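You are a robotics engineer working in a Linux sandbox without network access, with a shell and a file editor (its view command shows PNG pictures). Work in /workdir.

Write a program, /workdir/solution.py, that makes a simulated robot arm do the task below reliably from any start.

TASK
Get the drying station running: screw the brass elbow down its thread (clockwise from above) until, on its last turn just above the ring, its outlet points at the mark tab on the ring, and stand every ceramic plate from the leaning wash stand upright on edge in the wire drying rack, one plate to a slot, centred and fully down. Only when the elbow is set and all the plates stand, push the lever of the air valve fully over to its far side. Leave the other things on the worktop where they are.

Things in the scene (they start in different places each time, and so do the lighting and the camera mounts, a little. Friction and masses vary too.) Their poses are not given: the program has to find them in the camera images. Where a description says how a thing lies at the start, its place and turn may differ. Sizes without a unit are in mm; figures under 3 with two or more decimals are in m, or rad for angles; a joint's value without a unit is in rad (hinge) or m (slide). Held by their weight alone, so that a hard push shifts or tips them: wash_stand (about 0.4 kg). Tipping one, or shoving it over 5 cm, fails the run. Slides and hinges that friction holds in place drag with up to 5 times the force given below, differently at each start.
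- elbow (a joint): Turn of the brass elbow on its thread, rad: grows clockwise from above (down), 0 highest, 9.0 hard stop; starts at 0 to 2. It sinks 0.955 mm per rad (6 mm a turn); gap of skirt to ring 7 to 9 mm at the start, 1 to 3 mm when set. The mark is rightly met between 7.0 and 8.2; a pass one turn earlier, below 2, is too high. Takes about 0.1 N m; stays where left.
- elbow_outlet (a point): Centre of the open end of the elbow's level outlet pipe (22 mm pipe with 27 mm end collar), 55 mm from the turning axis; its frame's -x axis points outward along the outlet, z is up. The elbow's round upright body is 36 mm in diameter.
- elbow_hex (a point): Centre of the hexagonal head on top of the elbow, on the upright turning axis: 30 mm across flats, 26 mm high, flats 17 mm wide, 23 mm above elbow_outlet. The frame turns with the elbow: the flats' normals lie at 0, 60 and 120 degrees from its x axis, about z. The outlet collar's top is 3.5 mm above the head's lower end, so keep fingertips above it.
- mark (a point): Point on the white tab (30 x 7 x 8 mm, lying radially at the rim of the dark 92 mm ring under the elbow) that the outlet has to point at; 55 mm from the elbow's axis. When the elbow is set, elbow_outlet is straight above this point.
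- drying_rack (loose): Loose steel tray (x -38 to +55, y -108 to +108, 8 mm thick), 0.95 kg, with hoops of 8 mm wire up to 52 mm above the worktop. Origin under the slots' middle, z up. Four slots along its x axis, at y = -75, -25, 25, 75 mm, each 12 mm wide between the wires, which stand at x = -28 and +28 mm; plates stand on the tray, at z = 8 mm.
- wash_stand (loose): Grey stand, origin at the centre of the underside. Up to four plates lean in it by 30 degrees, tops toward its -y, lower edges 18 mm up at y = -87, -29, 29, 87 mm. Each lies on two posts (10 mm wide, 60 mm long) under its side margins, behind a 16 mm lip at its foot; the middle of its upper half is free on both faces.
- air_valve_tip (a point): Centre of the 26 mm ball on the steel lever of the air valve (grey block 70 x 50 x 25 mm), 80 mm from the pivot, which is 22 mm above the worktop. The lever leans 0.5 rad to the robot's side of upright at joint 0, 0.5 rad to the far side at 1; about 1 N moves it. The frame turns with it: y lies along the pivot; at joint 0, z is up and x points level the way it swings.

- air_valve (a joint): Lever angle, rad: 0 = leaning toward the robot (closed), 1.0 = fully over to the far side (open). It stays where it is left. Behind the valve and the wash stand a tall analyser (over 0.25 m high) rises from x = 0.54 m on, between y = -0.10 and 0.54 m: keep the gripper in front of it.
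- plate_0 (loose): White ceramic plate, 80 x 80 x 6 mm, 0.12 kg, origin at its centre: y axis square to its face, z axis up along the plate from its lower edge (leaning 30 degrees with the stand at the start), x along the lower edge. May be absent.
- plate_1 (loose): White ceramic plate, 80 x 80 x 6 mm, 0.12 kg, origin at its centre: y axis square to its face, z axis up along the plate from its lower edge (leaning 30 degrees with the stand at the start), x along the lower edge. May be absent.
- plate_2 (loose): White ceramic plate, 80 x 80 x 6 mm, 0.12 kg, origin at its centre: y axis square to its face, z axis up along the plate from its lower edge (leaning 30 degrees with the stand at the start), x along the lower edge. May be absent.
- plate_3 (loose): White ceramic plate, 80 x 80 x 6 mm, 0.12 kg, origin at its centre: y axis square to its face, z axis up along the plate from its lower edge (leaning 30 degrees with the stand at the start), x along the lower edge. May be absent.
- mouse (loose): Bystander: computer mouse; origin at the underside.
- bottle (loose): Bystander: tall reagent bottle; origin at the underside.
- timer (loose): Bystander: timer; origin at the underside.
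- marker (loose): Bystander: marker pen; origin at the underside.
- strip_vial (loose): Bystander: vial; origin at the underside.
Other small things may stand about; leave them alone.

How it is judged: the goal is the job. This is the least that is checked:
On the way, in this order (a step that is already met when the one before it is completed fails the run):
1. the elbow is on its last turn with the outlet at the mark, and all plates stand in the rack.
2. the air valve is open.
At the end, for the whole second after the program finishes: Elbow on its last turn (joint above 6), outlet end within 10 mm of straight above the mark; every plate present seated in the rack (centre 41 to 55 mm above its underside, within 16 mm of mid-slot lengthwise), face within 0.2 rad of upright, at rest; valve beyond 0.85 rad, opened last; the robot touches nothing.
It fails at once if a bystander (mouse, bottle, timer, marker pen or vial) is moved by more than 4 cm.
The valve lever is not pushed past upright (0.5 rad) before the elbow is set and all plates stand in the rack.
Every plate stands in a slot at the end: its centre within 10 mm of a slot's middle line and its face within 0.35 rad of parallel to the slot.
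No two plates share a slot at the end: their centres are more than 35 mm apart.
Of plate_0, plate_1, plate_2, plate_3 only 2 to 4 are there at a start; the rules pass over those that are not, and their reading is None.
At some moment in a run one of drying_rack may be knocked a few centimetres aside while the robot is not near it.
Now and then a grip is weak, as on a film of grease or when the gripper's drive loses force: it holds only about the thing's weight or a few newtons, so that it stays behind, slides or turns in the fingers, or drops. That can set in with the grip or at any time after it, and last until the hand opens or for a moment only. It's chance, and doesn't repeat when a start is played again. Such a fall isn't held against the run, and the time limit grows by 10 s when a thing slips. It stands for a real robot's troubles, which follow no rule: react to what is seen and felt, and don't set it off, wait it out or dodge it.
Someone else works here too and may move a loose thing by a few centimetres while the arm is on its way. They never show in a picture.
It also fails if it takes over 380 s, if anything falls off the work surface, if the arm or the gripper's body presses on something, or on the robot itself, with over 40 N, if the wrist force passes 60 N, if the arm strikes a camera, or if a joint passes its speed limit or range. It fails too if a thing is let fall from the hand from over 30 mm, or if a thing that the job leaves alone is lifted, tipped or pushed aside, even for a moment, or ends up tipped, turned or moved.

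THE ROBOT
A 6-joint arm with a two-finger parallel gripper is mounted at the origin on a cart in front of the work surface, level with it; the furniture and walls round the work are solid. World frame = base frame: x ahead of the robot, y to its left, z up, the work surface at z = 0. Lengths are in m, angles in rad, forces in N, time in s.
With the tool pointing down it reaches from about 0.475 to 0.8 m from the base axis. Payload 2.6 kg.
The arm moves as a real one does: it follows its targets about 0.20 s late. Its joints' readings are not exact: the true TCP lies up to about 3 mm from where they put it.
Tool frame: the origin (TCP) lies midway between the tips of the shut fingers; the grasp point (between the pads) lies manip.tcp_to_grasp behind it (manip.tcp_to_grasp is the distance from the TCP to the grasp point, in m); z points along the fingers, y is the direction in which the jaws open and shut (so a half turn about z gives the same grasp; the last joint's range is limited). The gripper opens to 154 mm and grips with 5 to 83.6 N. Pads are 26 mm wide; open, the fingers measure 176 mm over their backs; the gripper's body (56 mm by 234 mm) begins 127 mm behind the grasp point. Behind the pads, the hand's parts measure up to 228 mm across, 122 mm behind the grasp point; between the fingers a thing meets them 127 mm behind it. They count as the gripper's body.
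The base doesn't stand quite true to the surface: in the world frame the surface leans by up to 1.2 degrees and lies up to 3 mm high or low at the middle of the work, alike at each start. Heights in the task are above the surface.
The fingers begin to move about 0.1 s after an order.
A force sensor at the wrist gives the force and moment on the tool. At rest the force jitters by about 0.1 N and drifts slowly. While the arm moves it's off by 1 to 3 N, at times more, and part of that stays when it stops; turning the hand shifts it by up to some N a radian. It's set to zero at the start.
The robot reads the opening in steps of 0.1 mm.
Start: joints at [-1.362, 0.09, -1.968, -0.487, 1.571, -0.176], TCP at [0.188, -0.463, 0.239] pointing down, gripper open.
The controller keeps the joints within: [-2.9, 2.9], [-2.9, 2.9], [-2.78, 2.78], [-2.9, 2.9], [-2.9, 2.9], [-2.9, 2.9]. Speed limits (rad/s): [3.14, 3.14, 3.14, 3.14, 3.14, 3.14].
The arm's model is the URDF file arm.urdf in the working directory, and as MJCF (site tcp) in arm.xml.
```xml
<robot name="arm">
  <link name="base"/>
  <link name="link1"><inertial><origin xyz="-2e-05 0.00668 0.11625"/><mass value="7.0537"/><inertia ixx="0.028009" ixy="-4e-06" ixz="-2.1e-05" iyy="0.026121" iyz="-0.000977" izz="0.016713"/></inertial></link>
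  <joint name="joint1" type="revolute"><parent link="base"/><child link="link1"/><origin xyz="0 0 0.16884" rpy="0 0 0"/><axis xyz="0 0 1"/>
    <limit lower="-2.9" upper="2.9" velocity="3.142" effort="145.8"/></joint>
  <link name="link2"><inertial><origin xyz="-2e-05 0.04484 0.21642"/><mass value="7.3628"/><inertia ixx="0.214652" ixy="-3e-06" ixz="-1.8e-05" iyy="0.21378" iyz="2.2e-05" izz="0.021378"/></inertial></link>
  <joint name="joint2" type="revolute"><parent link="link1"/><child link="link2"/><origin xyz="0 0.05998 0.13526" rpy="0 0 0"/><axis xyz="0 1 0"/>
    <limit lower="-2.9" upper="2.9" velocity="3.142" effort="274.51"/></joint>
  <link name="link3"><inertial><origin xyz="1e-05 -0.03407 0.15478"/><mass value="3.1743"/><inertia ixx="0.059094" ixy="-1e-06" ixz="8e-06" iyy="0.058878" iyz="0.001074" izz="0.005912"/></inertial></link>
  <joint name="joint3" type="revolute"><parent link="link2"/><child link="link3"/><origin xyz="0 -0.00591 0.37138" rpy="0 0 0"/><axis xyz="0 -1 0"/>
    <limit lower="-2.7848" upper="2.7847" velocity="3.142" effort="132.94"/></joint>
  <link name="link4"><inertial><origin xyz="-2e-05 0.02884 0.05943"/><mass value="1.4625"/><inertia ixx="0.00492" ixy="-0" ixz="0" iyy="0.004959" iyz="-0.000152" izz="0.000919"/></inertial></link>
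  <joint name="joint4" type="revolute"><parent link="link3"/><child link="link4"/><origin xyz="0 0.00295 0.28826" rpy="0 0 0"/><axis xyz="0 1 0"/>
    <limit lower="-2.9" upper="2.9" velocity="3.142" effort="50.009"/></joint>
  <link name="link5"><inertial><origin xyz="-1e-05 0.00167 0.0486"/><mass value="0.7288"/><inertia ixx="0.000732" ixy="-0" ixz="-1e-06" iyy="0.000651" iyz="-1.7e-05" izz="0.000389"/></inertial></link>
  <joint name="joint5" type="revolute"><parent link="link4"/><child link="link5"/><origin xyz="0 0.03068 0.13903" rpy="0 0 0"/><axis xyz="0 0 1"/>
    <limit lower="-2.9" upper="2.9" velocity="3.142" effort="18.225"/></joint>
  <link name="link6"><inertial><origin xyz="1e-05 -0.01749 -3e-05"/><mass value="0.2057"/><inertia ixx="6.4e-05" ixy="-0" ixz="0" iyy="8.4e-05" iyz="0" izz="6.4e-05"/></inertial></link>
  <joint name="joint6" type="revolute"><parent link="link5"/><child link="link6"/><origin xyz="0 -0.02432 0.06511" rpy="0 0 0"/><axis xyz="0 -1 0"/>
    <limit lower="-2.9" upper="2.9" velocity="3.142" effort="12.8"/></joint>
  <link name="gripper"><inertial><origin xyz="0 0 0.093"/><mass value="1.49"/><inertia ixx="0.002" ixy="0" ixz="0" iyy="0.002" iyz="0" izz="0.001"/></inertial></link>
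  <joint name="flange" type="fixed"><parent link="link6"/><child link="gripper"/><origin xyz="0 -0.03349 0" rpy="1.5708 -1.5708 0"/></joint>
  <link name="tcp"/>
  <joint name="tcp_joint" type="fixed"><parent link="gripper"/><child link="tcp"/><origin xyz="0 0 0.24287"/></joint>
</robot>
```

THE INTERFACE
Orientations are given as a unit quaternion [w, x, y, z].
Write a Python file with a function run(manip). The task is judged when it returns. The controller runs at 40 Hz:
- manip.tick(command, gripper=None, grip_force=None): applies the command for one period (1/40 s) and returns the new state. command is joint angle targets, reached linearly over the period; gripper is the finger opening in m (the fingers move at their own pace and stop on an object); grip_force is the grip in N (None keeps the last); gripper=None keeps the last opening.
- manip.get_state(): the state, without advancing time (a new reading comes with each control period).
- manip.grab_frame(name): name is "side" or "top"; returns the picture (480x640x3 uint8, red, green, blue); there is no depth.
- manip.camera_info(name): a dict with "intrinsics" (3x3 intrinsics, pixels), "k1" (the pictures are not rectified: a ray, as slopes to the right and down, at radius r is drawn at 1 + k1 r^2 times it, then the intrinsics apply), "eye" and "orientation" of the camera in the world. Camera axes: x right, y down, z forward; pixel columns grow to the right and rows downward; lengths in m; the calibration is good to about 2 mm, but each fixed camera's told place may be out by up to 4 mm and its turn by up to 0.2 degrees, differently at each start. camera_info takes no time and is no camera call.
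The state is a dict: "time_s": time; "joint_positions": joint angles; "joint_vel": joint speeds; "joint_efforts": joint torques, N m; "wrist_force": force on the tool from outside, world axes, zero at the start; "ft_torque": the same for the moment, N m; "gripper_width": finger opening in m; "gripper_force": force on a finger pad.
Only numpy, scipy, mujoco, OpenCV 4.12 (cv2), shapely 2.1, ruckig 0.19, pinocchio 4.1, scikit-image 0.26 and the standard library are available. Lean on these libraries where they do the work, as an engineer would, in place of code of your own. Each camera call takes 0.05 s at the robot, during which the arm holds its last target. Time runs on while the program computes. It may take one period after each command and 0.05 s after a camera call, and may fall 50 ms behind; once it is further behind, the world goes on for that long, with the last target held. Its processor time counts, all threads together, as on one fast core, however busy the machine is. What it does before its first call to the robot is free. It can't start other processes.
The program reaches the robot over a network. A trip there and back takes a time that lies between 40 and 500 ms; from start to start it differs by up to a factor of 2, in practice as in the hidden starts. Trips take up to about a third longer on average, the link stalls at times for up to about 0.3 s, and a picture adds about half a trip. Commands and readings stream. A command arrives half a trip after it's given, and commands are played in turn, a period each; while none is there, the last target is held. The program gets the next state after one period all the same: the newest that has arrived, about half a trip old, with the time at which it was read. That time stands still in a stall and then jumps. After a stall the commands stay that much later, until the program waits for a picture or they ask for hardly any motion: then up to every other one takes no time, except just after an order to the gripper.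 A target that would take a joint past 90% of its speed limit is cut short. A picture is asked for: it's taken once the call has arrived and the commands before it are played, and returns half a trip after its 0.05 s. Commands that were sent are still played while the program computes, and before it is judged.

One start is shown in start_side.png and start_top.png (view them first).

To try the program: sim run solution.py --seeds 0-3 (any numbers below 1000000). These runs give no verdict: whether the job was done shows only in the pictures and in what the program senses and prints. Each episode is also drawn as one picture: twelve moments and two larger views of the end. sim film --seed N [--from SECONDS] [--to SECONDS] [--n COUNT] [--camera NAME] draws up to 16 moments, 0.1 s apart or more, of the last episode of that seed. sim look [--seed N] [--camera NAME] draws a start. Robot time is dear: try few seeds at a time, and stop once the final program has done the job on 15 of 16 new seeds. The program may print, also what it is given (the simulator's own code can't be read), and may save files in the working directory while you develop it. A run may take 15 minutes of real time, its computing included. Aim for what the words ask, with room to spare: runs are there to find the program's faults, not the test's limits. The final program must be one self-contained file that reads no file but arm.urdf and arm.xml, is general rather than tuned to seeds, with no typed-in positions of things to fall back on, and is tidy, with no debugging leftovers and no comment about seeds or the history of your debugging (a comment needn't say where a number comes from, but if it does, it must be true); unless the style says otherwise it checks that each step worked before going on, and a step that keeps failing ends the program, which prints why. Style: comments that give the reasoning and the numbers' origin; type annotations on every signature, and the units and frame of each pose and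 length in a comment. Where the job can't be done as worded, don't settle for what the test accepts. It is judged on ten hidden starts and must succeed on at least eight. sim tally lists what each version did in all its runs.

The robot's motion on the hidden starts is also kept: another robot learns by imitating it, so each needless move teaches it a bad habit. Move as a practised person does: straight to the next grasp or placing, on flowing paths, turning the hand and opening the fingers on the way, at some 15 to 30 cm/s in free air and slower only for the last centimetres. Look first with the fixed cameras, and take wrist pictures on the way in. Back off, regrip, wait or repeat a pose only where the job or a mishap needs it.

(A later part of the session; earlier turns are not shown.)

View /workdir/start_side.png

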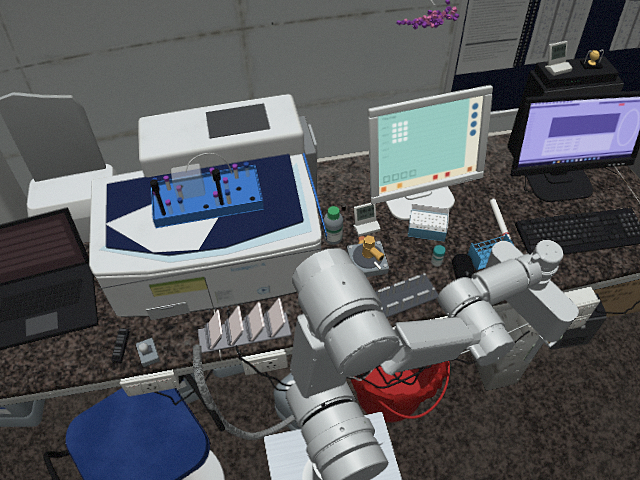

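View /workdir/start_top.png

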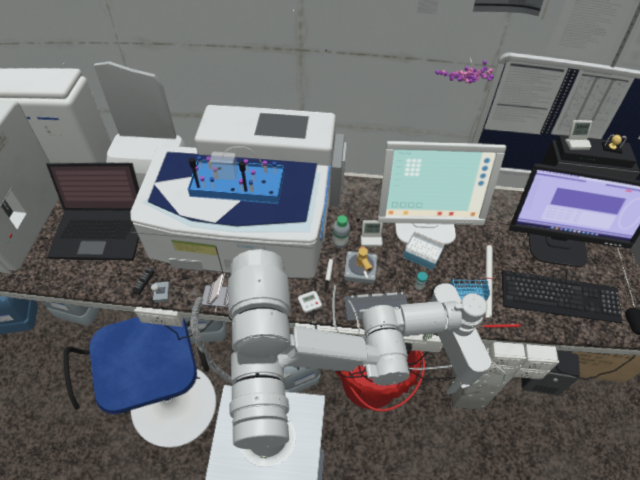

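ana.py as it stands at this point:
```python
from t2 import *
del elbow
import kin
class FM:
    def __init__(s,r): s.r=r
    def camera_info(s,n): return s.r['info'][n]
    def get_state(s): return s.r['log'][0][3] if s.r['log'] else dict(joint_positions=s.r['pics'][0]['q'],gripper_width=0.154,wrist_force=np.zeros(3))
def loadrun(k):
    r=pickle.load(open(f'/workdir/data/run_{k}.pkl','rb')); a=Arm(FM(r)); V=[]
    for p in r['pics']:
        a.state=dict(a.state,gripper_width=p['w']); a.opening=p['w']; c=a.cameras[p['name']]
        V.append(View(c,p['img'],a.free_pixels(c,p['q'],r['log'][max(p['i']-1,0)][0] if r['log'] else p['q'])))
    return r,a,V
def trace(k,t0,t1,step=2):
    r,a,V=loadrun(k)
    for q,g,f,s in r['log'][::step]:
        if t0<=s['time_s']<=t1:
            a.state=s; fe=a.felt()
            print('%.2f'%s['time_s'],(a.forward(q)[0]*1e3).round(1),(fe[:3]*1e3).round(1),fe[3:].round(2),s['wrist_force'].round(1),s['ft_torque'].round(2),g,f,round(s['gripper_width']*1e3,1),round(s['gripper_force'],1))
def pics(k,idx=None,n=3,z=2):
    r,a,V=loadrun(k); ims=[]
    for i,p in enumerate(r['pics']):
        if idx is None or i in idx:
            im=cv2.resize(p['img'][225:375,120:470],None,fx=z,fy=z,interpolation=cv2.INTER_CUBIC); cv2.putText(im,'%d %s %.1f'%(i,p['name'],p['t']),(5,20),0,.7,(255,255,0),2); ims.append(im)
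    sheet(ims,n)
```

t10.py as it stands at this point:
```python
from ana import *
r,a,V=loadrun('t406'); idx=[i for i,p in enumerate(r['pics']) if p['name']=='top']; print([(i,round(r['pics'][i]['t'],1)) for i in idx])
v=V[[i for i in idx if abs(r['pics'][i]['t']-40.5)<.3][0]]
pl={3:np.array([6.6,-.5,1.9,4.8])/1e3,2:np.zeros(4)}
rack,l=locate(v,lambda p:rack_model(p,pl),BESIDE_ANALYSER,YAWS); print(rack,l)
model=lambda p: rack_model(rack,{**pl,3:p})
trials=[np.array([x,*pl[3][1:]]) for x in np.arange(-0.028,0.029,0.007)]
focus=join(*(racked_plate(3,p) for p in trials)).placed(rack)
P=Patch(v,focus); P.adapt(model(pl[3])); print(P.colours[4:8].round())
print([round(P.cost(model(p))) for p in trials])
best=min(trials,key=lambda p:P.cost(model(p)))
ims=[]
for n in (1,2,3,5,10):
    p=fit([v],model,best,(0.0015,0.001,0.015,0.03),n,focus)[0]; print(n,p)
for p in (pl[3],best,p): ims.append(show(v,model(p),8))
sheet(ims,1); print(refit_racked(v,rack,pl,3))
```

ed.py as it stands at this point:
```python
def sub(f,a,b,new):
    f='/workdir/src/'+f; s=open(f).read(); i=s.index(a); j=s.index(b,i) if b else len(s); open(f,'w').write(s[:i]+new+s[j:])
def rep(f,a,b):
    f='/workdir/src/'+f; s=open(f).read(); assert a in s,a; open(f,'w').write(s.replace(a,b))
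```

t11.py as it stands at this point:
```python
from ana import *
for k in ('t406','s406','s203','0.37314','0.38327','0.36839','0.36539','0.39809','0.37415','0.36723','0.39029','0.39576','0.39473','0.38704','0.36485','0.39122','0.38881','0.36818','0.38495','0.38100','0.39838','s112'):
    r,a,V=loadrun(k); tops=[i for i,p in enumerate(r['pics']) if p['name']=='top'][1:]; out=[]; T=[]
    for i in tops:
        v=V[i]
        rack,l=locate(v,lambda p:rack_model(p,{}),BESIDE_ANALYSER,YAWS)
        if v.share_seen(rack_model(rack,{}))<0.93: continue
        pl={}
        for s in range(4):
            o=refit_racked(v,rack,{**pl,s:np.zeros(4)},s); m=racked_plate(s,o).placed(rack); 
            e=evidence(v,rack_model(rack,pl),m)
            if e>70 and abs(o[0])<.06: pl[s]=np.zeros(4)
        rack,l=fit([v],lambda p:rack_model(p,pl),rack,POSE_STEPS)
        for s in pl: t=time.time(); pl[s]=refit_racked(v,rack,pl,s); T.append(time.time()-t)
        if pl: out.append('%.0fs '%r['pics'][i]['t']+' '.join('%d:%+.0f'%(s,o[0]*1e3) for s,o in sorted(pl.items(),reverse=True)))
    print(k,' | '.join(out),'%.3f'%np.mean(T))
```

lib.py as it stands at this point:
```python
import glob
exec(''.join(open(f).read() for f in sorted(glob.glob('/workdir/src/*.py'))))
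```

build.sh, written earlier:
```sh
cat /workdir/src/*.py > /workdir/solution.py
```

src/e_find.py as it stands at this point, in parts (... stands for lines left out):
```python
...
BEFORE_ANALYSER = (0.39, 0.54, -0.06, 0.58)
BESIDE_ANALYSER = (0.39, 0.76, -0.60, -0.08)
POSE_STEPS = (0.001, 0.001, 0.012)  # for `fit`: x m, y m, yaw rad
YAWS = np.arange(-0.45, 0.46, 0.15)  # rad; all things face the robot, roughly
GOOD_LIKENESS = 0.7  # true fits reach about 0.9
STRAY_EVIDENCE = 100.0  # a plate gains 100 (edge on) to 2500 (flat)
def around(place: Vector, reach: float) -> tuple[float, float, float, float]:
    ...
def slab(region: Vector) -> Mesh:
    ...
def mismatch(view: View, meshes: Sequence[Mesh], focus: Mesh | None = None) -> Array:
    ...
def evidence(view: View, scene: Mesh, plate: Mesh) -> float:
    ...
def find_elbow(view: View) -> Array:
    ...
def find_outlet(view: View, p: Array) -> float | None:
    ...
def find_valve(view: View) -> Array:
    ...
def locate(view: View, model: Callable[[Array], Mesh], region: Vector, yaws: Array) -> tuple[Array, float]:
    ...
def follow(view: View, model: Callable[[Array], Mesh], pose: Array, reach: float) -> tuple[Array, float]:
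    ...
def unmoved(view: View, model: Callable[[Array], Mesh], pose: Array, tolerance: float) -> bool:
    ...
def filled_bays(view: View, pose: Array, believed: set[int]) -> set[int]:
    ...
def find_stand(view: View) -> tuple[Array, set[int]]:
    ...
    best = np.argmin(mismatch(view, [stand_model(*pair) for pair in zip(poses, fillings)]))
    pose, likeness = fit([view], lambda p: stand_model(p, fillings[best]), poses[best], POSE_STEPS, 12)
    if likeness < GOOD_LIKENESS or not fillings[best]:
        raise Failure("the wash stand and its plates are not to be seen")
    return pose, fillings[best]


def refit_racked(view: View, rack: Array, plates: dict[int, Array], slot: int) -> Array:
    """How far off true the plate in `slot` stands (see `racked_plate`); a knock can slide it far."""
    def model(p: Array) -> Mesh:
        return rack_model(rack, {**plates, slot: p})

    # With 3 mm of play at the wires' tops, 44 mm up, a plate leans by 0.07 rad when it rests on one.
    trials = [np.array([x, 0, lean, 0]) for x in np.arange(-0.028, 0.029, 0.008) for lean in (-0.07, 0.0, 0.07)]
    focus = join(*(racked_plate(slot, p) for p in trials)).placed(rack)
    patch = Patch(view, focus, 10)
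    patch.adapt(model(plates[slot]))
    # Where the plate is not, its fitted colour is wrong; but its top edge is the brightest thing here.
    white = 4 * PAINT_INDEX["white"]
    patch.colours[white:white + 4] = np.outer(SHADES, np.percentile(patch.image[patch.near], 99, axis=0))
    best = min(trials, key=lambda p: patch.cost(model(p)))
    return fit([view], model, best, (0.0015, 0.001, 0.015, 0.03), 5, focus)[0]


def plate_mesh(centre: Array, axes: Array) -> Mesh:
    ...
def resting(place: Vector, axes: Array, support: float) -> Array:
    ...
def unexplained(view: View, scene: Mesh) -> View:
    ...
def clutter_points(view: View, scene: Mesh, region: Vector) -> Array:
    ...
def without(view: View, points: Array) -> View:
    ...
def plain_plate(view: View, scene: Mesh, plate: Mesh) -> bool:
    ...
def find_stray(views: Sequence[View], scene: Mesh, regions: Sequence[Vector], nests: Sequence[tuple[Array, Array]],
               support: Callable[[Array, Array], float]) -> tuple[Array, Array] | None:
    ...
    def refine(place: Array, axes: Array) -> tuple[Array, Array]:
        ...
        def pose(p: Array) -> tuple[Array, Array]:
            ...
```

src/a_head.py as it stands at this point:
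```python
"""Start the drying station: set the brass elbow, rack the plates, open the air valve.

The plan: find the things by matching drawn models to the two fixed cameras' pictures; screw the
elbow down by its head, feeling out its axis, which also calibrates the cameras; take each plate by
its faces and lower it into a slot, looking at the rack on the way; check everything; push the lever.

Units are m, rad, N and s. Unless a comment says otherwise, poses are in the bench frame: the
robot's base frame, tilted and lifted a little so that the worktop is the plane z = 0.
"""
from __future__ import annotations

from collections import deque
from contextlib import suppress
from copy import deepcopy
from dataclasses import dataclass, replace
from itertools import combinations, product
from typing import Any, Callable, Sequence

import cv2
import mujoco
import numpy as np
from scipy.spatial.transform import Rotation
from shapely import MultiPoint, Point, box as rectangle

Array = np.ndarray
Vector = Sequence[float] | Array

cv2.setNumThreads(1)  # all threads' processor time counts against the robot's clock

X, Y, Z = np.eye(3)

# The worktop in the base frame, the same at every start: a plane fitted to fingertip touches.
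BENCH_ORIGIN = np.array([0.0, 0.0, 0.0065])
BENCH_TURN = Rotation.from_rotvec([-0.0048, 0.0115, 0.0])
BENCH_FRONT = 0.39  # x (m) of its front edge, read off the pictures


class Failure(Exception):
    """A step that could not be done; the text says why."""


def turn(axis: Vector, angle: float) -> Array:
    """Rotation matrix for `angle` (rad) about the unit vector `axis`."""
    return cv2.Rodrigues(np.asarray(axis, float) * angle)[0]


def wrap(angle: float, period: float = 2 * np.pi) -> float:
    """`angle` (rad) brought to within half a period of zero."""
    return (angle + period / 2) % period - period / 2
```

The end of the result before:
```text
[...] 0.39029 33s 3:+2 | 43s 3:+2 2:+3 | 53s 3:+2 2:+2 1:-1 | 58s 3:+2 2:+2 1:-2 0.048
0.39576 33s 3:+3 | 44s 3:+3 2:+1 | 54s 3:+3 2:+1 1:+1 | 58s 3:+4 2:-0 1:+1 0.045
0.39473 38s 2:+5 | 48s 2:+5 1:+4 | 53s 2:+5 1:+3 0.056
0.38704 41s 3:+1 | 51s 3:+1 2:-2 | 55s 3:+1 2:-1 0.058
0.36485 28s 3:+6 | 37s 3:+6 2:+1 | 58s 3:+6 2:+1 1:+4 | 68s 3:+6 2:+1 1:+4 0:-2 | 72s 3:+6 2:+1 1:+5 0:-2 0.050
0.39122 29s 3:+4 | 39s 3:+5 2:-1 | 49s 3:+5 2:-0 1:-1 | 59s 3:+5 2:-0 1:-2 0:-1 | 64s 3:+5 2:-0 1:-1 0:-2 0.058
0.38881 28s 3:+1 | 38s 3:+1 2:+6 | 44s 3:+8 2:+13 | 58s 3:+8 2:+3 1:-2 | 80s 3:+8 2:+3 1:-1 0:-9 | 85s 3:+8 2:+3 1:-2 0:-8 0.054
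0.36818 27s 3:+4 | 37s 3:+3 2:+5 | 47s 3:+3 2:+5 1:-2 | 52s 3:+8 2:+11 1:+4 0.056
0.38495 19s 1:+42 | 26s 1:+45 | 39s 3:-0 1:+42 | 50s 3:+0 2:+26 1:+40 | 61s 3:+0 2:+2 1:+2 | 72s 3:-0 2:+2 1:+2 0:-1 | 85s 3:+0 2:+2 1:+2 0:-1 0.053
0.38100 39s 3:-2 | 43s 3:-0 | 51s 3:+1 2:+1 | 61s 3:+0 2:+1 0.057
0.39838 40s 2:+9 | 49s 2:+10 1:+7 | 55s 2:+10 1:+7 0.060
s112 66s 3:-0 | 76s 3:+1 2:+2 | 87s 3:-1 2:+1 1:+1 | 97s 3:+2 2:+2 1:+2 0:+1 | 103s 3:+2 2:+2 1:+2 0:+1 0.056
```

```bash
cd /workdir && cat > t10.py <<'E'
from ana import *
r,a,V=loadrun('0.38327'); v=V[-1]
pl={3:np.zeros(4),2:np.zeros(4)}
rack,l=locate(v,lambda p:rack_model(p,pl),BESIDE_ANALYSER,YAWS); print(rack,l)
model=lambda p: rack_model(rack,{**pl,3:p})
trials = [np.array([x, 0, lean, 0]) for x in np.arange(-0.028, 0.029, 0.008) for lean in (-0.07, 0.0, 0.07)]
focus=join(*(racked_plate(3,p) for p in trials)).placed(rack)
P=Patch(v,focus,10); P.adapt(model(pl[3])); print(P.colours[4:8].round())
P.colours[4:8] = np.outer(SHADES, np.percentile(P.image[P.near], 99, axis=0));print(P.colours[4:8].round())
print(np.array([round(P.cost(model(p))) for p in trials]).reshape(-1,3).T)
best=min(trials,key=lambda p:P.cost(model(p)))
ims=[]
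for n in (1,2,3,5,10):
    p=fit([v],model,best,(0.0015,0.001,0.015,0.03),n,focus)[0]; print(n,p)
for p in (pl[3],best,p): ims.append(show(v,model(p),8))
sheet(ims,1); print(refit_racked(v,rack,pl,3))
E
python t10.py
```

View /tmp/a.png

```text
[ 0.4548 -0.3218  0.1758] 0.9522402286529541
[[242. 241. 237.]
 [188. 187. 184.]
 [132. 131. 129.]
 [171. 170. 167.]]
[[210. 208. 206.]
 [126. 125. 124.]
 [147. 146. 144.]
 [147. 146. 144.]]
[[465 465 476 489 505 522 543 559]
 [392 360 350 351 359 395 437 475]
 [518 479 455 461 452 454 481 515]]
1 [-0.0105  0.0009  0.0138 -0.0092]
2 [-0.0096  0.0003  0.004  -0.01  ]
3 [-0.0088  0.0014  0.0173 -0.0096]
5 [-0.0057  0.0013  0.0179 -0.007 ]
10 [-0.0003 -0.0004 -0.0042 -0.0033]
[-0.0057  0.0013  0.0179 -0.007 ]
```

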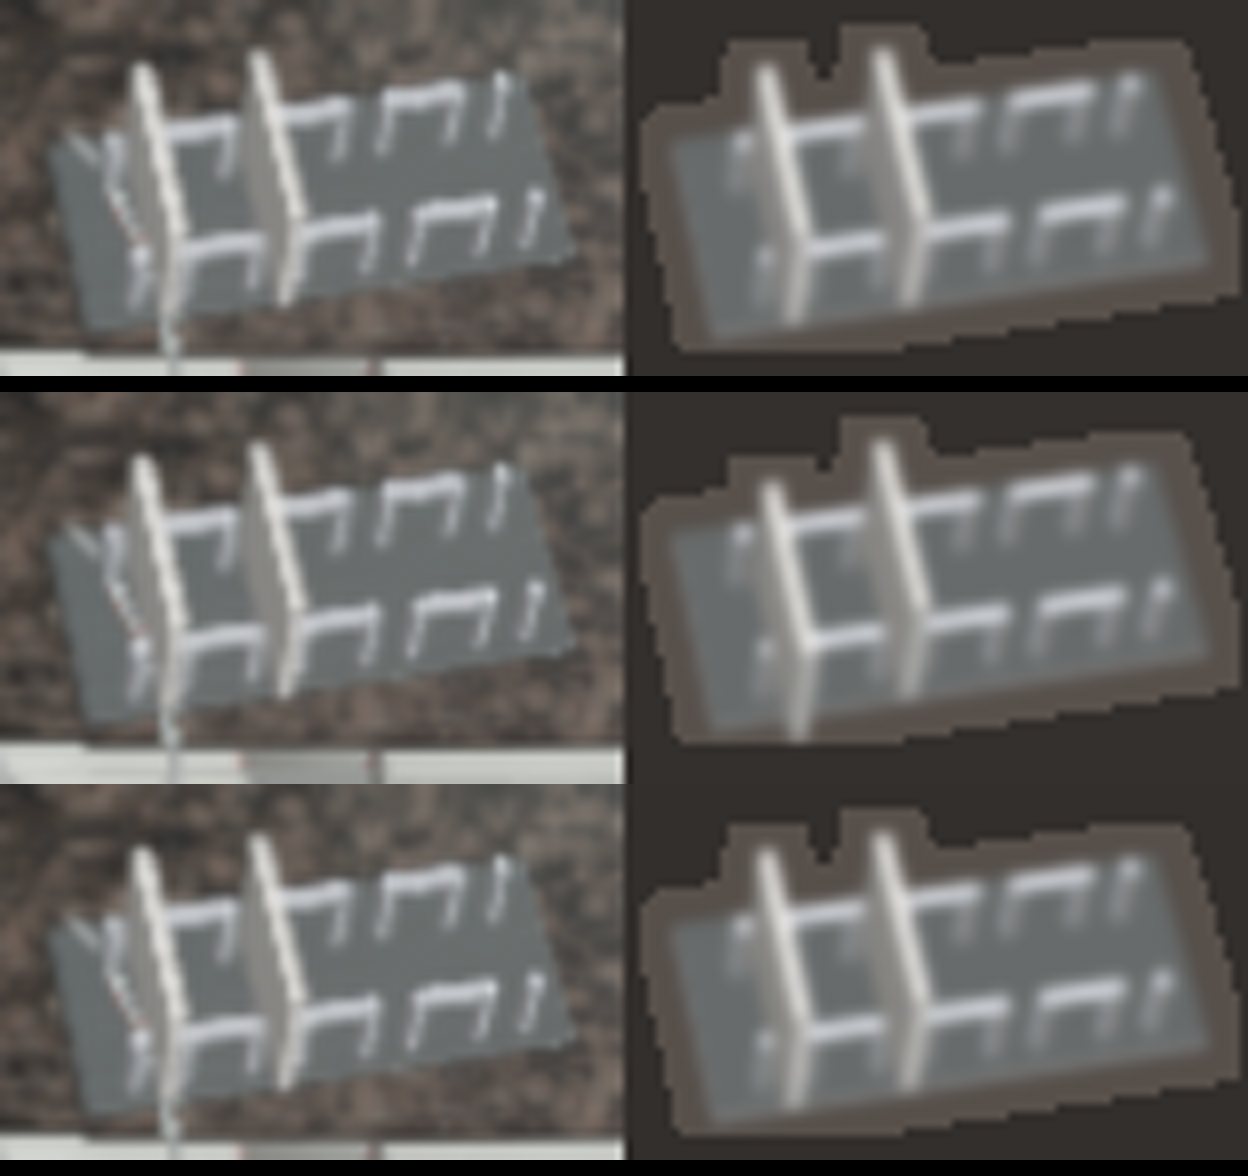

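```bash
cd /workdir && python - <<'E'
from ed import *
rep('e_find.py','(0.0015, 0.001, 0.015, 0.03), 5, focus)','(0.003, 0.001, 0.015, 0.03), 10, focus)')
E
sh build.sh; python t11.py
```

```text
t406 28s 3:+6 | 33s 3:+7 | 40s 3:+8 2:-1 | 56s 3:-22 2:-1 1:-1 | 68s 3:+1 2:-1 1:-1 | 72s 3:+1 2:-1 1:-1 0.078
s406 28s 3:+6 | 33s 3:+5 | 46s 3:-11 2:-1 | 61s 3:+2 2:-1 1:-2 | 65s 3:+2 2:-1 1:-2 0.075
s203 30s 3:+2 | 44s 3:-18 2:+7 | 56s 3:+4 2:+6 | 62s 3:+4 2:+6 0.064
0.37314 29s 3:+48 | 45s 3:+9 2:+6 | 55s 3:+8 2:+5 1:+5 | 66s 3:+7 2:+5 1:+4 0:+3 | 72s 3:+7 2:+5 1:+4 0:+3 0.066
0.38327 28s 3:+2 | 37s 3:-1 2:-1 | 42s 3:-0 2:-1 0.073
0.36839 27s 3:+2 | 37s 3:+2 2:-0 | 42s 3:+2 2:-0 0.051
0.36539 26s 3:+1 | 35s 3:+1 2:-1 | 44s 3:+1 2:-0 1:-2 | 49s 3:+1 2:+0 1:-2 0.061
0.39809 28s 3:+8 | 37s 3:+8 2:-0 | 46s 3:+8 2:+1 1:-1 | 51s 3:+8 2:+0 1:-0 0.059
0.37415 28s 3:+4 | 37s 3:+4 2:-3 | 41s 3:+4 2:-3 0.061
0.36723 32s 3:+2 | 41s 3:+2 2:+4 | 52s 3:+2 2:+4 1:+1 | 62s 3:+3 2:+5 1:+3 0:+2 | 67s 3:+3 2:+5 1:+3 0:+2 0.065
0.39029 33s 3:+2 | 43s 3:+2 2:+3 | 53s 3:+2 2:+2 1:-1 | 58s 3:+2 2:+2 1:-0 0.079
0.39576 33s 3:+2 | 44s 3:+2 2:+0 | 54s 3:+2 2:+1 1:+1 | 58s 3:+2 2:-1 1:+1 0.061
0.39473 38s 2:+5 | 48s 2:+5 1:+3 | 53s 2:+4 1:+3 0.069
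0.38704 41s 3:+0 | 51s 3:+0 2:-2 | 55s 3:+0 2:-1 0.090
0.36485 28s 3:+5 | 37s 3:+6 2:+1 | 58s 3:+6 2:+1 1:+4 | 68s 3:+6 2:+1 1:+4 0:-2 | 72s 3:+6 2:+1 1:+5 0:-3 0.067
0.39122 29s 3:+5 | 39s 3:+4 2:-1 | 49s 3:+5 2:-1 1:-1 | 59s 3:+5 2:-0 1:-2 0:-2 | 64s 3:+5 2:-1 1:-2 0:-2 0.085
0.38881 28s 3:+0 | 38s 3:+0 2:+6 | 44s 3:+7 2:+13 | 58s 3:+7 2:+2 1:-2 | 80s 3:+7 2:+2 1:-2 0:-8 | 85s 3:+8 2:+2 1:-2 0:-8 0.043
0.36818 27s 3:+3 | 37s 3:+3 2:+5 | 47s 3:+3 2:+4 1:-1 | 52s 3:+6 2:+10 1:+4 0.057
0.38495 19s 1:+48 | 39s 3:-0 1:+43 | 50s 3:-0 2:+23 1:+42 | 61s 3:-0 2:+2 1:+0 | 72s 3:+0 2:+3 1:-0 0:-1 | 85s 3:-0 2:+3 1:+0 0:-1 0.068
0.38100 39s 3:-2 | 43s 3:-1 | 51s 3:-1 2:+0 | 61s 3:-2 2:-0 0.073
0.39838 40s 2:+10 | 49s 2:+10 1:+7 | 55s 2:+10 1:+7 0.072
s112 66s 3:-1 | 76s 3:-0 2:+2 | 87s 3:-1 2:+1 1:+1 | 97s 3:+2 2:+2 1:+2 0:+2 | 103s 3:+2 2:+2 1:+2 0:+2 0.063
```

```bash
cd /workdir && cat > t10.py <<'E'
from ana import *
r,a,V=loadrun('0.38495'); v=[v for v,p in zip(V,r['pics']) if p['name']=='top' and abs(p['t']-49.8)<.5][0]
pl={3:np.zeros(4),2:np.zeros(4)}
rack,l=locate(v,lambda p:rack_model(p,pl),BESIDE_ANALYSER,YAWS); print(rack,l)
for s in pl: pl[s]=refit_racked(v,rack,pl,s)
print(pl); sheet([show(v,rack_model(rack,pl),8)],1)
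E
python t10.py
```

View /tmp/a.png

```text
[ 0.5175 -0.3795  0.1129] 0.9052941203117371
{3: array([ 0.    ,  0.0004, -0.0093,  0.0019]), 2: array([ 0.0022, -0.0012, -0.0095,  0.0102])}
```

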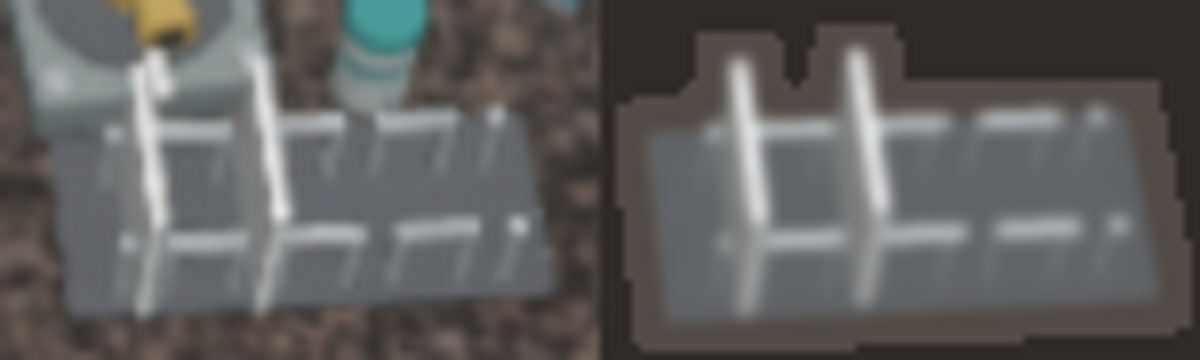

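```bash
cd /workdir && md5sum solution.py && sim run solution.py --seeds 500-503 | cut -c1-220 | grep -vE "printed:|drawn"
```

```bash
cd /workdir && sim run solution.py --seeds 504-507 | cut -c1-220 | grep -vE "printed:|drawn"
```

```text
9f4aba69cf3565e7f7885fcbbf06edf0  solution.py
seed 500: ran (53.84 s, 0.67 s of it while the program computed)
  peaks (forces smoothed over 0.04 s; joint_speed as a share of its limit): {'wrist_N': 36.06, 'joint_speed': 0.7}; upsets: ['drying_rack was moved 22 mm at 2.7 s']
    Done: the outlet is +0.01 rad from the mark, the plates stand +3, -2, -0 mm from mid-slot, and the valve is open.
seed 501: ran (56.68 s, 0.96 s of it while the program computed)
  peaks (forces smoothed over 0.04 s; joint_speed as a share of its limit): {'wrist_N': 28.42, 'joint_speed': 0.73}; upsets: ['drying_rack knocked at 35.8 s']
    The rack has moved by 24 mm.
    Mishap: the rack is not where it was.
    Done: the outlet is +0.02 rad from the mark, the plates stand +2, +0, +1 mm from mid-slot, and the valve is open.
seed 502: ran (64.93 s, 0.76 s of it while the program computed)
  peaks (forces smoothed over 0.04 s; joint_speed as a share of its limit): {'wrist_N': 23.91, 'joint_speed': 0.7}; upsets: ['drying_rack was moved 20 mm at 2.3 s', 'drying_rack knocked at 57.1 s']
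    The rack has moved by 13 mm.
    Done: the outlet is +0.01 rad from the mark, the plates stand +6, -3, -4, -4 mm from mid-slot, and the valve is open.
seed 503: ran (53.19 s, 0.81 s of it while the program computed)
  peaks (forces smoothed over 0.04 s; joint_speed as a share of its limit): {'wrist_N': 25.07, 'joint_speed': 0.74}; upsets: ['drying_rack knocked at 8.3 s']
    Done: the outlet is +0.00 rad from the mark, the plates stand +4, -0, -0 mm from mid-slot, and the valve is open.
4 run
```

```text
seed 504: ran (67.72 s, 1.16 s of it while the program computed)
  peaks (forces smoothed over 0.04 s; joint_speed as a share of its limit): {'wrist_N': 20.93, 'joint_speed': 0.7}; upsets: ['drying_rack knocked at 35.8 s']
    The rack has moved by 22 mm.
    Done: the outlet is +0.00 rad from the mark, the plates stand +1, +1, -2, +0 mm from mid-slot, and the valve is open.
seed 505: ran (66.62 s, 0.9 s of it while the program computed)
  peaks (forces smoothed over 0.04 s; joint_speed as a share of its limit): {'wrist_N': 32.71, 'joint_speed': 0.7}; upsets: ['drying_rack knocked at 19.7 s']
    Mishap: the rack is not where it was.
    The rack has moved by 50 mm.
    Done: the outlet is +0.01 rad from the mark, the plates stand +5, +3, +2, +3 mm from mid-slot, and the valve is open.
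seed 506: ran (53.37 s, 0.79 s of it while the program computed)
  peaks (forces smoothed over 0.04 s; joint_speed as a share of its limit): {'wrist_N': 22.4, 'joint_speed': 0.73}; upsets: ['drying_rack was moved 34 mm at 2.4 s', 'drying_rack knocked at 13.9 s']
    Done: the outlet is +0.04 rad from the mark, the plates stand +4, -1, -2 mm from mid-slot, and the valve is open.
seed 507: stopped at 74.09 s: the force at the wrist passed 60 N (74.09 s, 1.1 s of it while the program computed)
  peaks (forces smoothed over 0.04 s; joint_speed as a share of its limit): {'wrist_N': 63.04, 'joint_speed': 0.7}; upsets: ['drying_rack knocked at 38.2 s']
    The rack has moved by 7 mm.
    Mishap: the rack is not where it was.
    The rack has moved by 30 mm.
    Mishap: the plate met a wire of the rack.
    The rack has moved by 8 mm.
    Mishap: the plate met a wire of the rack.
    The rack has moved by 9 mm.
    Mishap: the plate met a wire of the rack.
    Mishap: the plate met a wire of the rack.
    Mishap: the plate met a wire of the rack.
4 run
```

```bash
cd /workdir && sim film --seed 507 --from 36 --to 74 --n 16 --camera top | tail -1; cp $(ls -t pics/*.png | head -1) /tmp/f.png; sim run rec.py --seeds 507 | cut -c1-200 | grep -vE "drawn|follow .'side" | tee /tmp/o.txt; k=$(grep -o "run_0.[0-9]*" /tmp/o.txt); [ -n "$k" ] && cp data/$k.pkl data/run_s507.pkl
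```

View /tmp/f.png

```text
picture: /workdir/pics/part_0_507.png
seed 507: ran (57.92 s, 1.11 s of it while the program computed)
  peaks (forces smoothed over 0.04 s; joint_speed as a share of its limit): {'wrist_N': 25.91, 'joint_speed': 0.7}; upsets: ['drying_rack knocked at 38.2 s']
  printed:
    17.4     unmoved ('side', True, 0.66)
    21.6     unmoved ('top', True, 0.8)
    26.5     unmoved ('side', True, 0.48)
    28.1     follow ('top', 0.94, [0.4, -1.3, -7.1])
    28.1     refit_racked (3, [3.2, -0.5, 3.9, 11.4])
    31.4     unmoved ('top', True, 0.58)
    36.7     unmoved ('side', True, 0.33)
    38.3     follow ('top', 0.95, [-0.0, -0.2, 0.3])
    38.3     refit_racked (2, [0.8, -1.0, 4.6, -3.9])
    42.0     unmoved ('top', False, 0.41)
    42.0 Mishap: the rack is not where it was.
    43.6     follow ('top', 0.87, [21.8, 29.9, 15.3])
    43.6     refit_racked (2, [0.8, -3.5, -53.5, 14.3])
    43.7 The rack has moved by 36 mm.
    51.4     follow ('top', 0.81, [0.2, 1.1, 5.6])
    51.5     refit_racked (1, [2.8, -1.4, 4.2, -3.9])
    51.5     refit_racked (2, [-0.6, -1.3, -78.2, 9.2])
    51.5     refit_racked (3, [2.1, -1.1, -78.9, 4.0])
    56.5     follow ('top', 0.92, [-0.0, -0.3, -1.2])
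    56.5 Done: the outlet is +0.03 rad from the mark, the plates stand +2, -1, +3 mm from mid-slot, and the valve is open.
    data/run_0.37991.pkl
1 run
```

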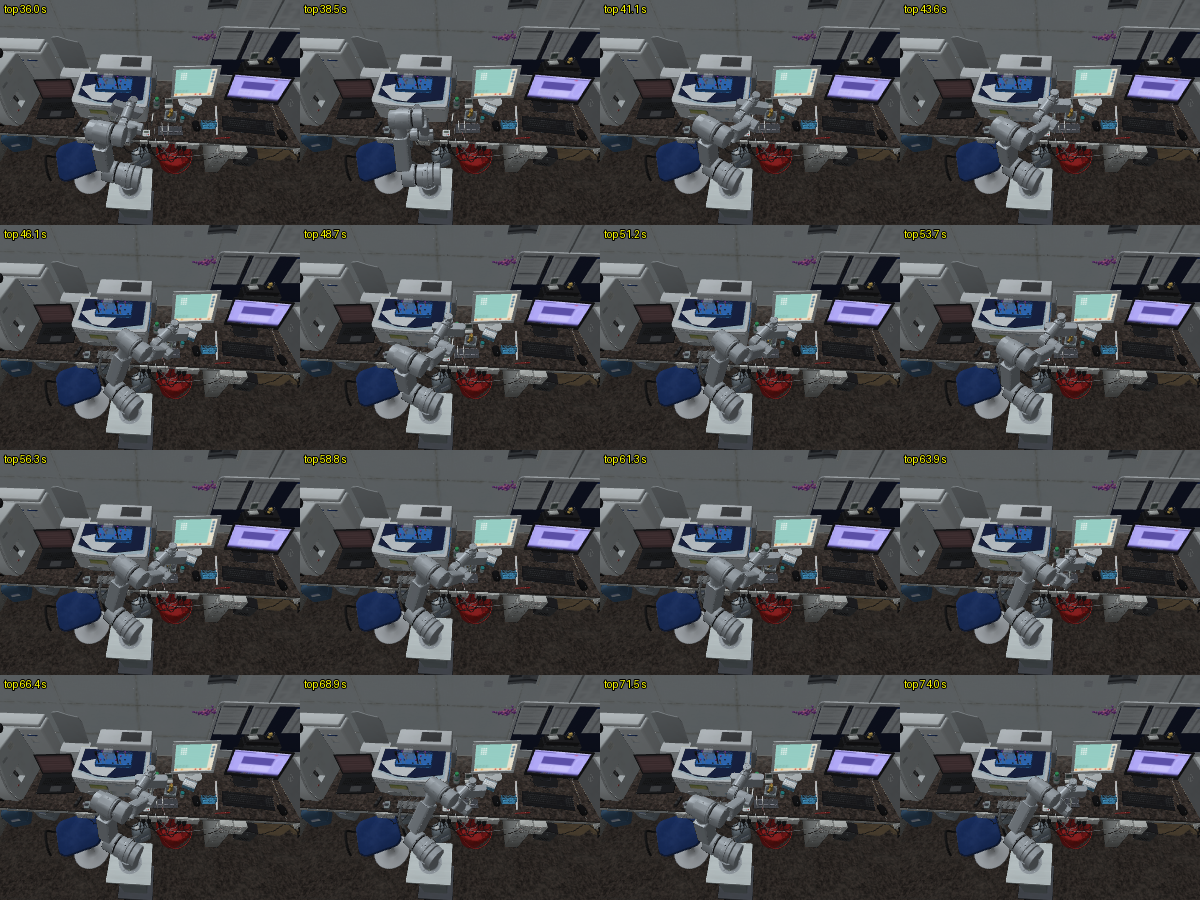

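```bash
cd /workdir && cat > t14.py <<'E'
from ana import *
r,a,V=loadrun('s507'); T={round(p['t']):v for v,p in zip(V,r['pics']) if p['name']=='top'}; print(T.keys())
ks=sorted(T); v0,v1,v2=T[38],T[[k for k in ks if 43<=k<=44][0]],T[ks[-1]]
pl={3:np.zeros(4),2:np.zeros(4)}
r0,l=locate(v0,lambda p:rack_model(p,pl),BESIDE_ANALYSER,YAWS); print(r0,l)
p3={s:np.zeros(4) for s in (3,2,1)}
r2,l=locate(v2,lambda p:rack_model(p,p3),BESIDE_ANALYSER,YAWS)
for _ in range(2):
    for s in p3: p3[s]=refit_racked(v2,r2,p3,s)
    r2,l=fit([v2],lambda p:rack_model(p,p3),r2,POSE_STEPS,12)
print('truth',r2,l,p3)
rng=np.random.default_rng(0)
for n in range(12):
    st=Station.__new__(Station); st.elbow=type('E',(),dict(confirmed=True)); st.rack=r0+(r2-r0)*rng.uniform(0,.3); st.racked={s:np.array([rng.uniform(-.005,.005),0,rng.choice([0,.07,-.07]),0]) for s in (3,2)}
    st.unchecked=set(); st.strays=0; st.mishaps=0; st.depth_error=0; st.early_views=[]; b={s:o[2] for s,o in st.racked.items()}
    import lib; lib.print=lambda *a:None
    ok=st.see_rack(v1); print(b,ok,((st.rack-r2)*1e3).round(1))
sheet([show(v,rack_model(r2,{s:p3[s] for s in ss}),8) for v,ss in ((v1,(2,3)),(v2,(1,2,3)))],1)
E
python t14.py
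```

View /tmp/a.png

```text
dict_keys([0, 19, 22, 28, 31, 38, 42, 44, 51, 56])
[ 0.4851 -0.2913  0.0596] 0.9487946033477783
truth [ 0.5069 -0.2587  0.0821] 0.9118291735649109 {3: array([ 0.0023, -0.0022, -0.0614,  0.0033]), 2: array([-0.0007, -0.0039, -0.0812,  0.0085]), 1: array([ 0.0024, -0.0038,  0.006 , -0.0011])}
{3: np.float64(0.0), 2: np.float64(0.0)} True [  0.4  -3.8 -14.2]
{3: np.float64(0.07), 2: np.float64(0.07)} True [ 0.4 -7.7 -7.6]
{3: np.float64(0.0), 2: np.float64(-0.07)} True [ 0.4 -7.7 -8.6]
{3: np.float64(-0.07), 2: np.float64(-0.07)} True [  0.8  -8.  -13. ]
{3: np.float64(0.0), 2: np.float64(0.0)} True [  0.3  -4.  -12.3]
{3: np.float64(0.0), 2: np.float64(-0.07)} True [ 0.5 -7.8 -9.8]
{3: np.float64(0.07), 2: np.float64(-0.07)} True [ 0.5 -8.4 -9.5]
{3: np.float64(-0.07), 2: np.float64(-0.07)} True [ 0.5 -8.  -8.5]
{3: np.float64(-0.07), 2: np.float64(0.07)} True [  0.2   3.3 -11.5]
{3: np.float64(0.0), 2: np.float64(-0.07)} True [  0.5  -7.8 -12. ]
{3: np.float64(-0.07), 2: np.float64(0.07)} True [-0.   3.1 -9. ]
{3: np.float64(0.0), 2: np.float64(0.0)} True [ 0.2 -6.6 -8.5]
```

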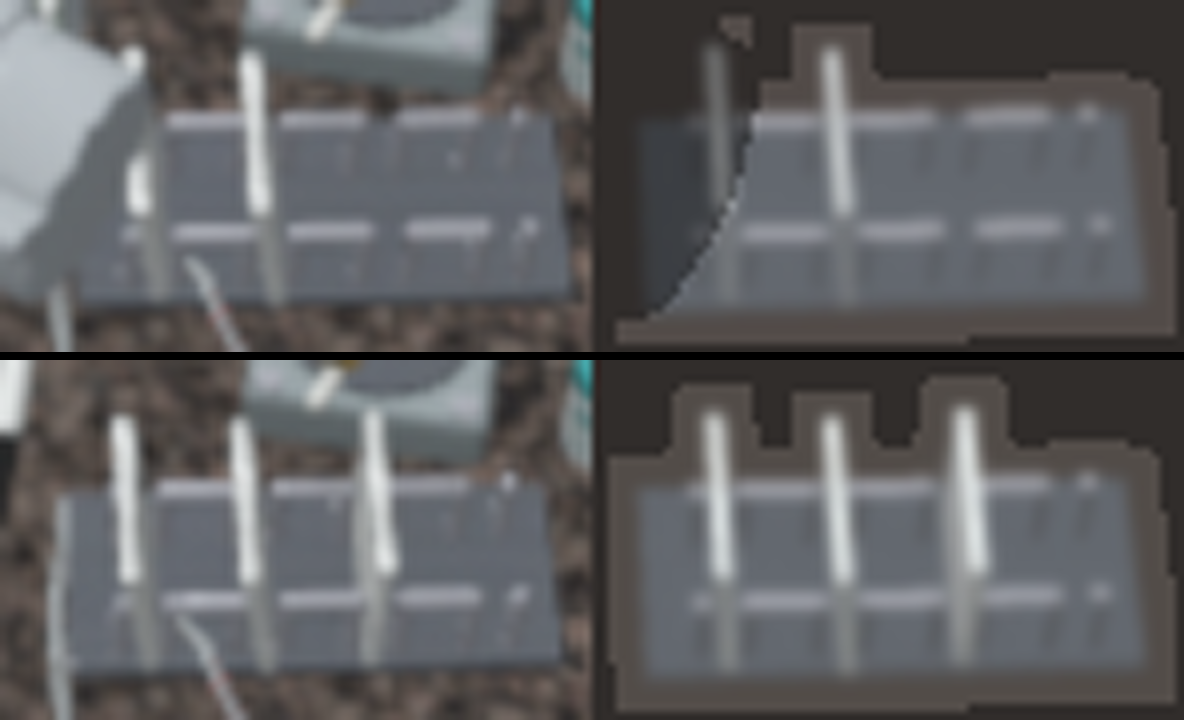

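```bash
cd /workdir && python - <<'E'
from ed import *
rep('e_find.py','def refit_racked(','''def refit_rack(view: View, pose: Array, slots: Iterable[int]) -> Array:
    """The rack's pose (x, y, yaw), from a `pose` good to 1 cm, by its tray and wires alone.

    The plates in the `slots` are masked: they outshine the wires, and lean any way after a knock.
    """
    for _ in range(2):  # the second time with the masks in the right place
        free = view.free.copy()
        for slot in slots:
            extremes = [racked_plate(slot, np.array([x, 0, lean, 0])) for x in (-0.02, 0.02) for lean in (-0.13, 0.13)]
            free &= view.camera.outline(join(*extremes).placed(pose)) == 0
        bare = replace(view, free=free)
        patch = Patch(bare, rack_model(pose, {}), 7)
        patch.adapt(rack_model(pose, {}))
        across = np.append(turn(Z, pose[2])[:2, 1], 0)
        trials = [pose + across * shift for shift in np.arange(-0.010, 0.011, 0.002)]
        best = min(trials, key=lambda p: patch.cost(rack_model(p, {})))
        pose = fit([bare], lambda p: rack_model(p, {}), best, POSE_STEPS, 4)[0]
    return pose


def refit_racked(''')
rep('a_head.py','Callable, Sequence','Callable, Iterable, Sequence')
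E
sh build.sh; cat > t15.py <<'E'
from ana import *
rng=np.random.default_rng(0)
for k,order in (('s507',(3,2,1)),('t406',(3,2,1)),('s203',(3,2)),('0.37314',(3,2,1,0)),('0.38327',(3,2)),('0.36839',(3,2)),('0.36539',(3,2,1)),('0.39809',(3,2,1)),('0.37415',(3,2)),('0.36723',(3,2,1,0)),('0.39029',(3,2,1)),('0.39576',(3,2,1)),('0.39473',(2,1)),('0.38704',(3,2)),('0.36485',(3,2,1,0)),('0.39122',(3,2,1,0)),('0.38881',(3,2,1,0)),('0.36818',(3,2,1)),('0.38495',(3,2,1,0)),('s112',(3,2,1,0))):
    r,a,V=loadrun(k); tops=[i for i,p in enumerate(r['pics']) if p['name']=='top'][1:]; out=[]; T=[]
    for i in tops:
        v=V[i]
        rack,l=locate(v,lambda p:rack_model(p,{}),BESIDE_ANALYSER,YAWS)
        if v.share_seen(rack_model(rack,{}))<0.86: continue
        n=np.argmin(mismatch(v,[rack_model(rack,{s:np.zeros(4) for s in order[:m]}) for m in range(len(order)+1)]))
        if n==4: continue
        pl={s:np.zeros(4) for s in order[:n]}
        old,l=fit([v],lambda p:rack_model(p,pl),rack,POSE_STEPS); t=time.time()
        new=[refit_rack(v,old+(0,d,0),pl)[1]*1e3 for d in (-.007,0,.007)]; T.append((time.time()-t)/3)
        out.append('%d: %.1f %s'%(n,old[1]*1e3,np.round(new,1)))
    print(k,' | '.join(out),'%.3f'%np.mean(T))
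E
python t15.py
```

```text
s507 0: -289.2 [-289.3 -289.3 -289.2] | 1: -290.7 [-289.3 -289.4 -289.3] | 2: -291.3 [-289.4 -289.4 -289.6] | 2: -266.9 [-268.1 -268.1 -268.1] | 3: -260.9 [-262.6 -262.7 -262.7] | 3: -260.9 [-262.8 -262.7 -262.6] 0.079
t406 0: -353.0 [-353.1 -353.  -353.1] | 1: -353.6 [-353.  -353.1 -353. ] | 1: -323.8 [-323.9 -323.9 -323.9] | 2: -323.9 [-323.9 -323.9 -323.8] | 3: -324.5 [-323.6 -323.6 -323.6] | 3: -324.7 [-323.5 -323.5 -323.5] | 3: -324.7 [-323.6 -323.6 -323.6] 0.070
s203 0: -332.6 [-332.6 -332.6 -332. ] | 1: -302.8 [-303.4 -303.3 -302.9] | 2: -303.2 [-303.2 -303.2 -302.9] | 2: -304.0 [-303.  -303.2 -303.2] | 2: -304.0 [-303.1 -303.2 -303.1] 0.074
0.37314 0: -358.2 [-358.2 -358.2 -358.1] | 1: -357.1 [-357.4 -357.4 -357.5] | 2: -359.2 [-357.4 -357.5 -357.4] | 3: -360.1 [-358. -358. -358.] 0.090
0.38327 0: -319.6 [-319.8 -319.6 -319.2] | 1: -320.2 [-319.8 -319.7 -319.4] | 2: -321.5 [-321.  -320.8 -320.8] | 2: -321.4 [-320.9 -320.8 -320.8] 0.091
0.36839 0: -317.8 [-317.8 -317.8 -317.8] | 1: -319.4 [-317.8 -317.8 -317.8] | 2: -320.0 [-317.8 -317.8 -317.9] | 2: -320.0 [-317.8 -317.8 -317.8] 0.056
0.36539 0: -267.3 [-267.4 -267.3 -267.4] | 1: -269.3 [-267.2 -267.2 -267.3] | 2: -270.0 [-267.5 -267.5 -267.4] | 3: -270.9 [-267.6 -267.5 -267.5] | 3: -271.0 [-267.5 -267.5 -267.4] 0.062
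0.39809 1: -222.5 [-221.9 -221.9 -221.9] | 2: -222.7 [-221.9 -221.9 -221.9] | 3: -223.3 [-222.1 -222.2 -222. ] | 3: -222.9 [-221.9 -222.2 -222. ] 0.070
0.37415 0: -304.1 [-304.1 -304.1 -304. ] | 1: -304.5 [-304.1 -304.1 -304.2] | 2: -304.7 [-304.3 -304.5 -304.3] | 2: -304.7 [-304.1 -304.1 -304.3] 0.067
0.36723 0: -297.4 [-297.3 -297.4 -297.4] | 0: -297.4 [-297.4 -297.4 -297.4] | 1: -298.2 [-297.3 -297.3 -297.3] | 2: -298.9 [-297.6 -297.5 -297.3] | 3: -299.2 [-297.7 -297.7 -297.4] 0.083
0.39029 0: -310.4 [-310.4 -310.5 -310.4] | 0: -350.7 [-350.7 -350.7 -350.7] | 1: -352.6 [-350.6 -350.4 -350.6] | 2: -353.5 [-351.1 -351.2 -351.2] | 3: -354.7 [-352.  -352.1 -352. ] | 3: -354.5 [-352.1 -352.1 -352. ] 0.073
0.39576 1: -304.6 [-304.7 -304.7 -304.6] | 1: -304.5 [-304.9 -305.  -304.9] | 2: -304.6 [-304.9 -304.8 -304.8] | 3: -304.8 [-304.9 -304.9 -304.9] | 3: -304.9 [-304.9 -304.8 -304.8] 0.075
0.39473 1: -284.6 [-284.6 -284.7 -284.4] | 1: -284.6 [-284.7 -284.7 -284.7] | 1: -285.0 [-284.7 -284.7 -284.6] | 2: -285.7 [-284.7 -284.7 -284.8] | 2: -285.7 [-284.7 -284.7 -284.7] 0.080
0.38704 0: -408.1 [-407.8 -408.1 -408.1] | 1: -407.8 [-408.2 -408.1 -408.2] | 2: -407.6 [-408.  -407.8 -407.9] | 2: -407.9 [-408.  -408.  -407.9] 0.065
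0.36485 0: -272.5 [-272.5 -272.5 -272.5] | 1: -274.1 [-272.6 -272.6 -272.6] | 2: -275.0 [-272.5 -272.6 -272.6] | 3: -275.6 [-273. -273. -273.] 0.072
0.39122 0: -324.0 [-324. -324. -324.] | 1: -325.1 [-324.1 -324.  -324. ] | 2: -326.3 [-324. -324. -324.] | 3: -326.8 [-324.1 -323.9 -323.8] 0.079
0.38881 0: -321.2 [-321.1 -321.1 -321.2] | 1: -321.9 [-321.3 -321.3 -321.4] | 2: -322.5 [-321.2 -321.3 -321.4] | 2: -322.5 [-322.3 -322.2 -322.3] | 3: -323.3 [-322.2 -322.3 -322.2] 0.087
0.36818 0: -325.5 [-325.6 -325.5 -325.5] | 1: -327.4 [-325.5 -325.5 -325.5] | 2: -329.3 [-327.1 -327.1 -327.1] | 3: -331.2 [-328.5 -328.6 -328.5] | 3: -318.9 [-318.9 -319.2 -318.9] 0.067
0.38495 1: -389.7 [-389.8 -389.7 -389.7] | 3: -379.7 [-380.  -380.1 -380.1] | 1: -378.9 [-379.4 -379.4 -379.4] | 2: -379.2 [-379.4 -379.4 -379.4] | 3: -379.5 [-379.5 -379.5 -379.5] 0.079
s112 0: -278.9 [-278.9 -278.9 -278.8] | 0: -278.7 [-278.7 -278.7 -278.7] | 2: -313.2 [-313.3 -313.3 -313.3] | 1: -314.3 [-313.3 -313.4 -313.3] | 2: -316.0 [-314.4 -314.5 -314.4] | 3: -317.6 [-315.9 -315.9 -315.8] 0.085
```

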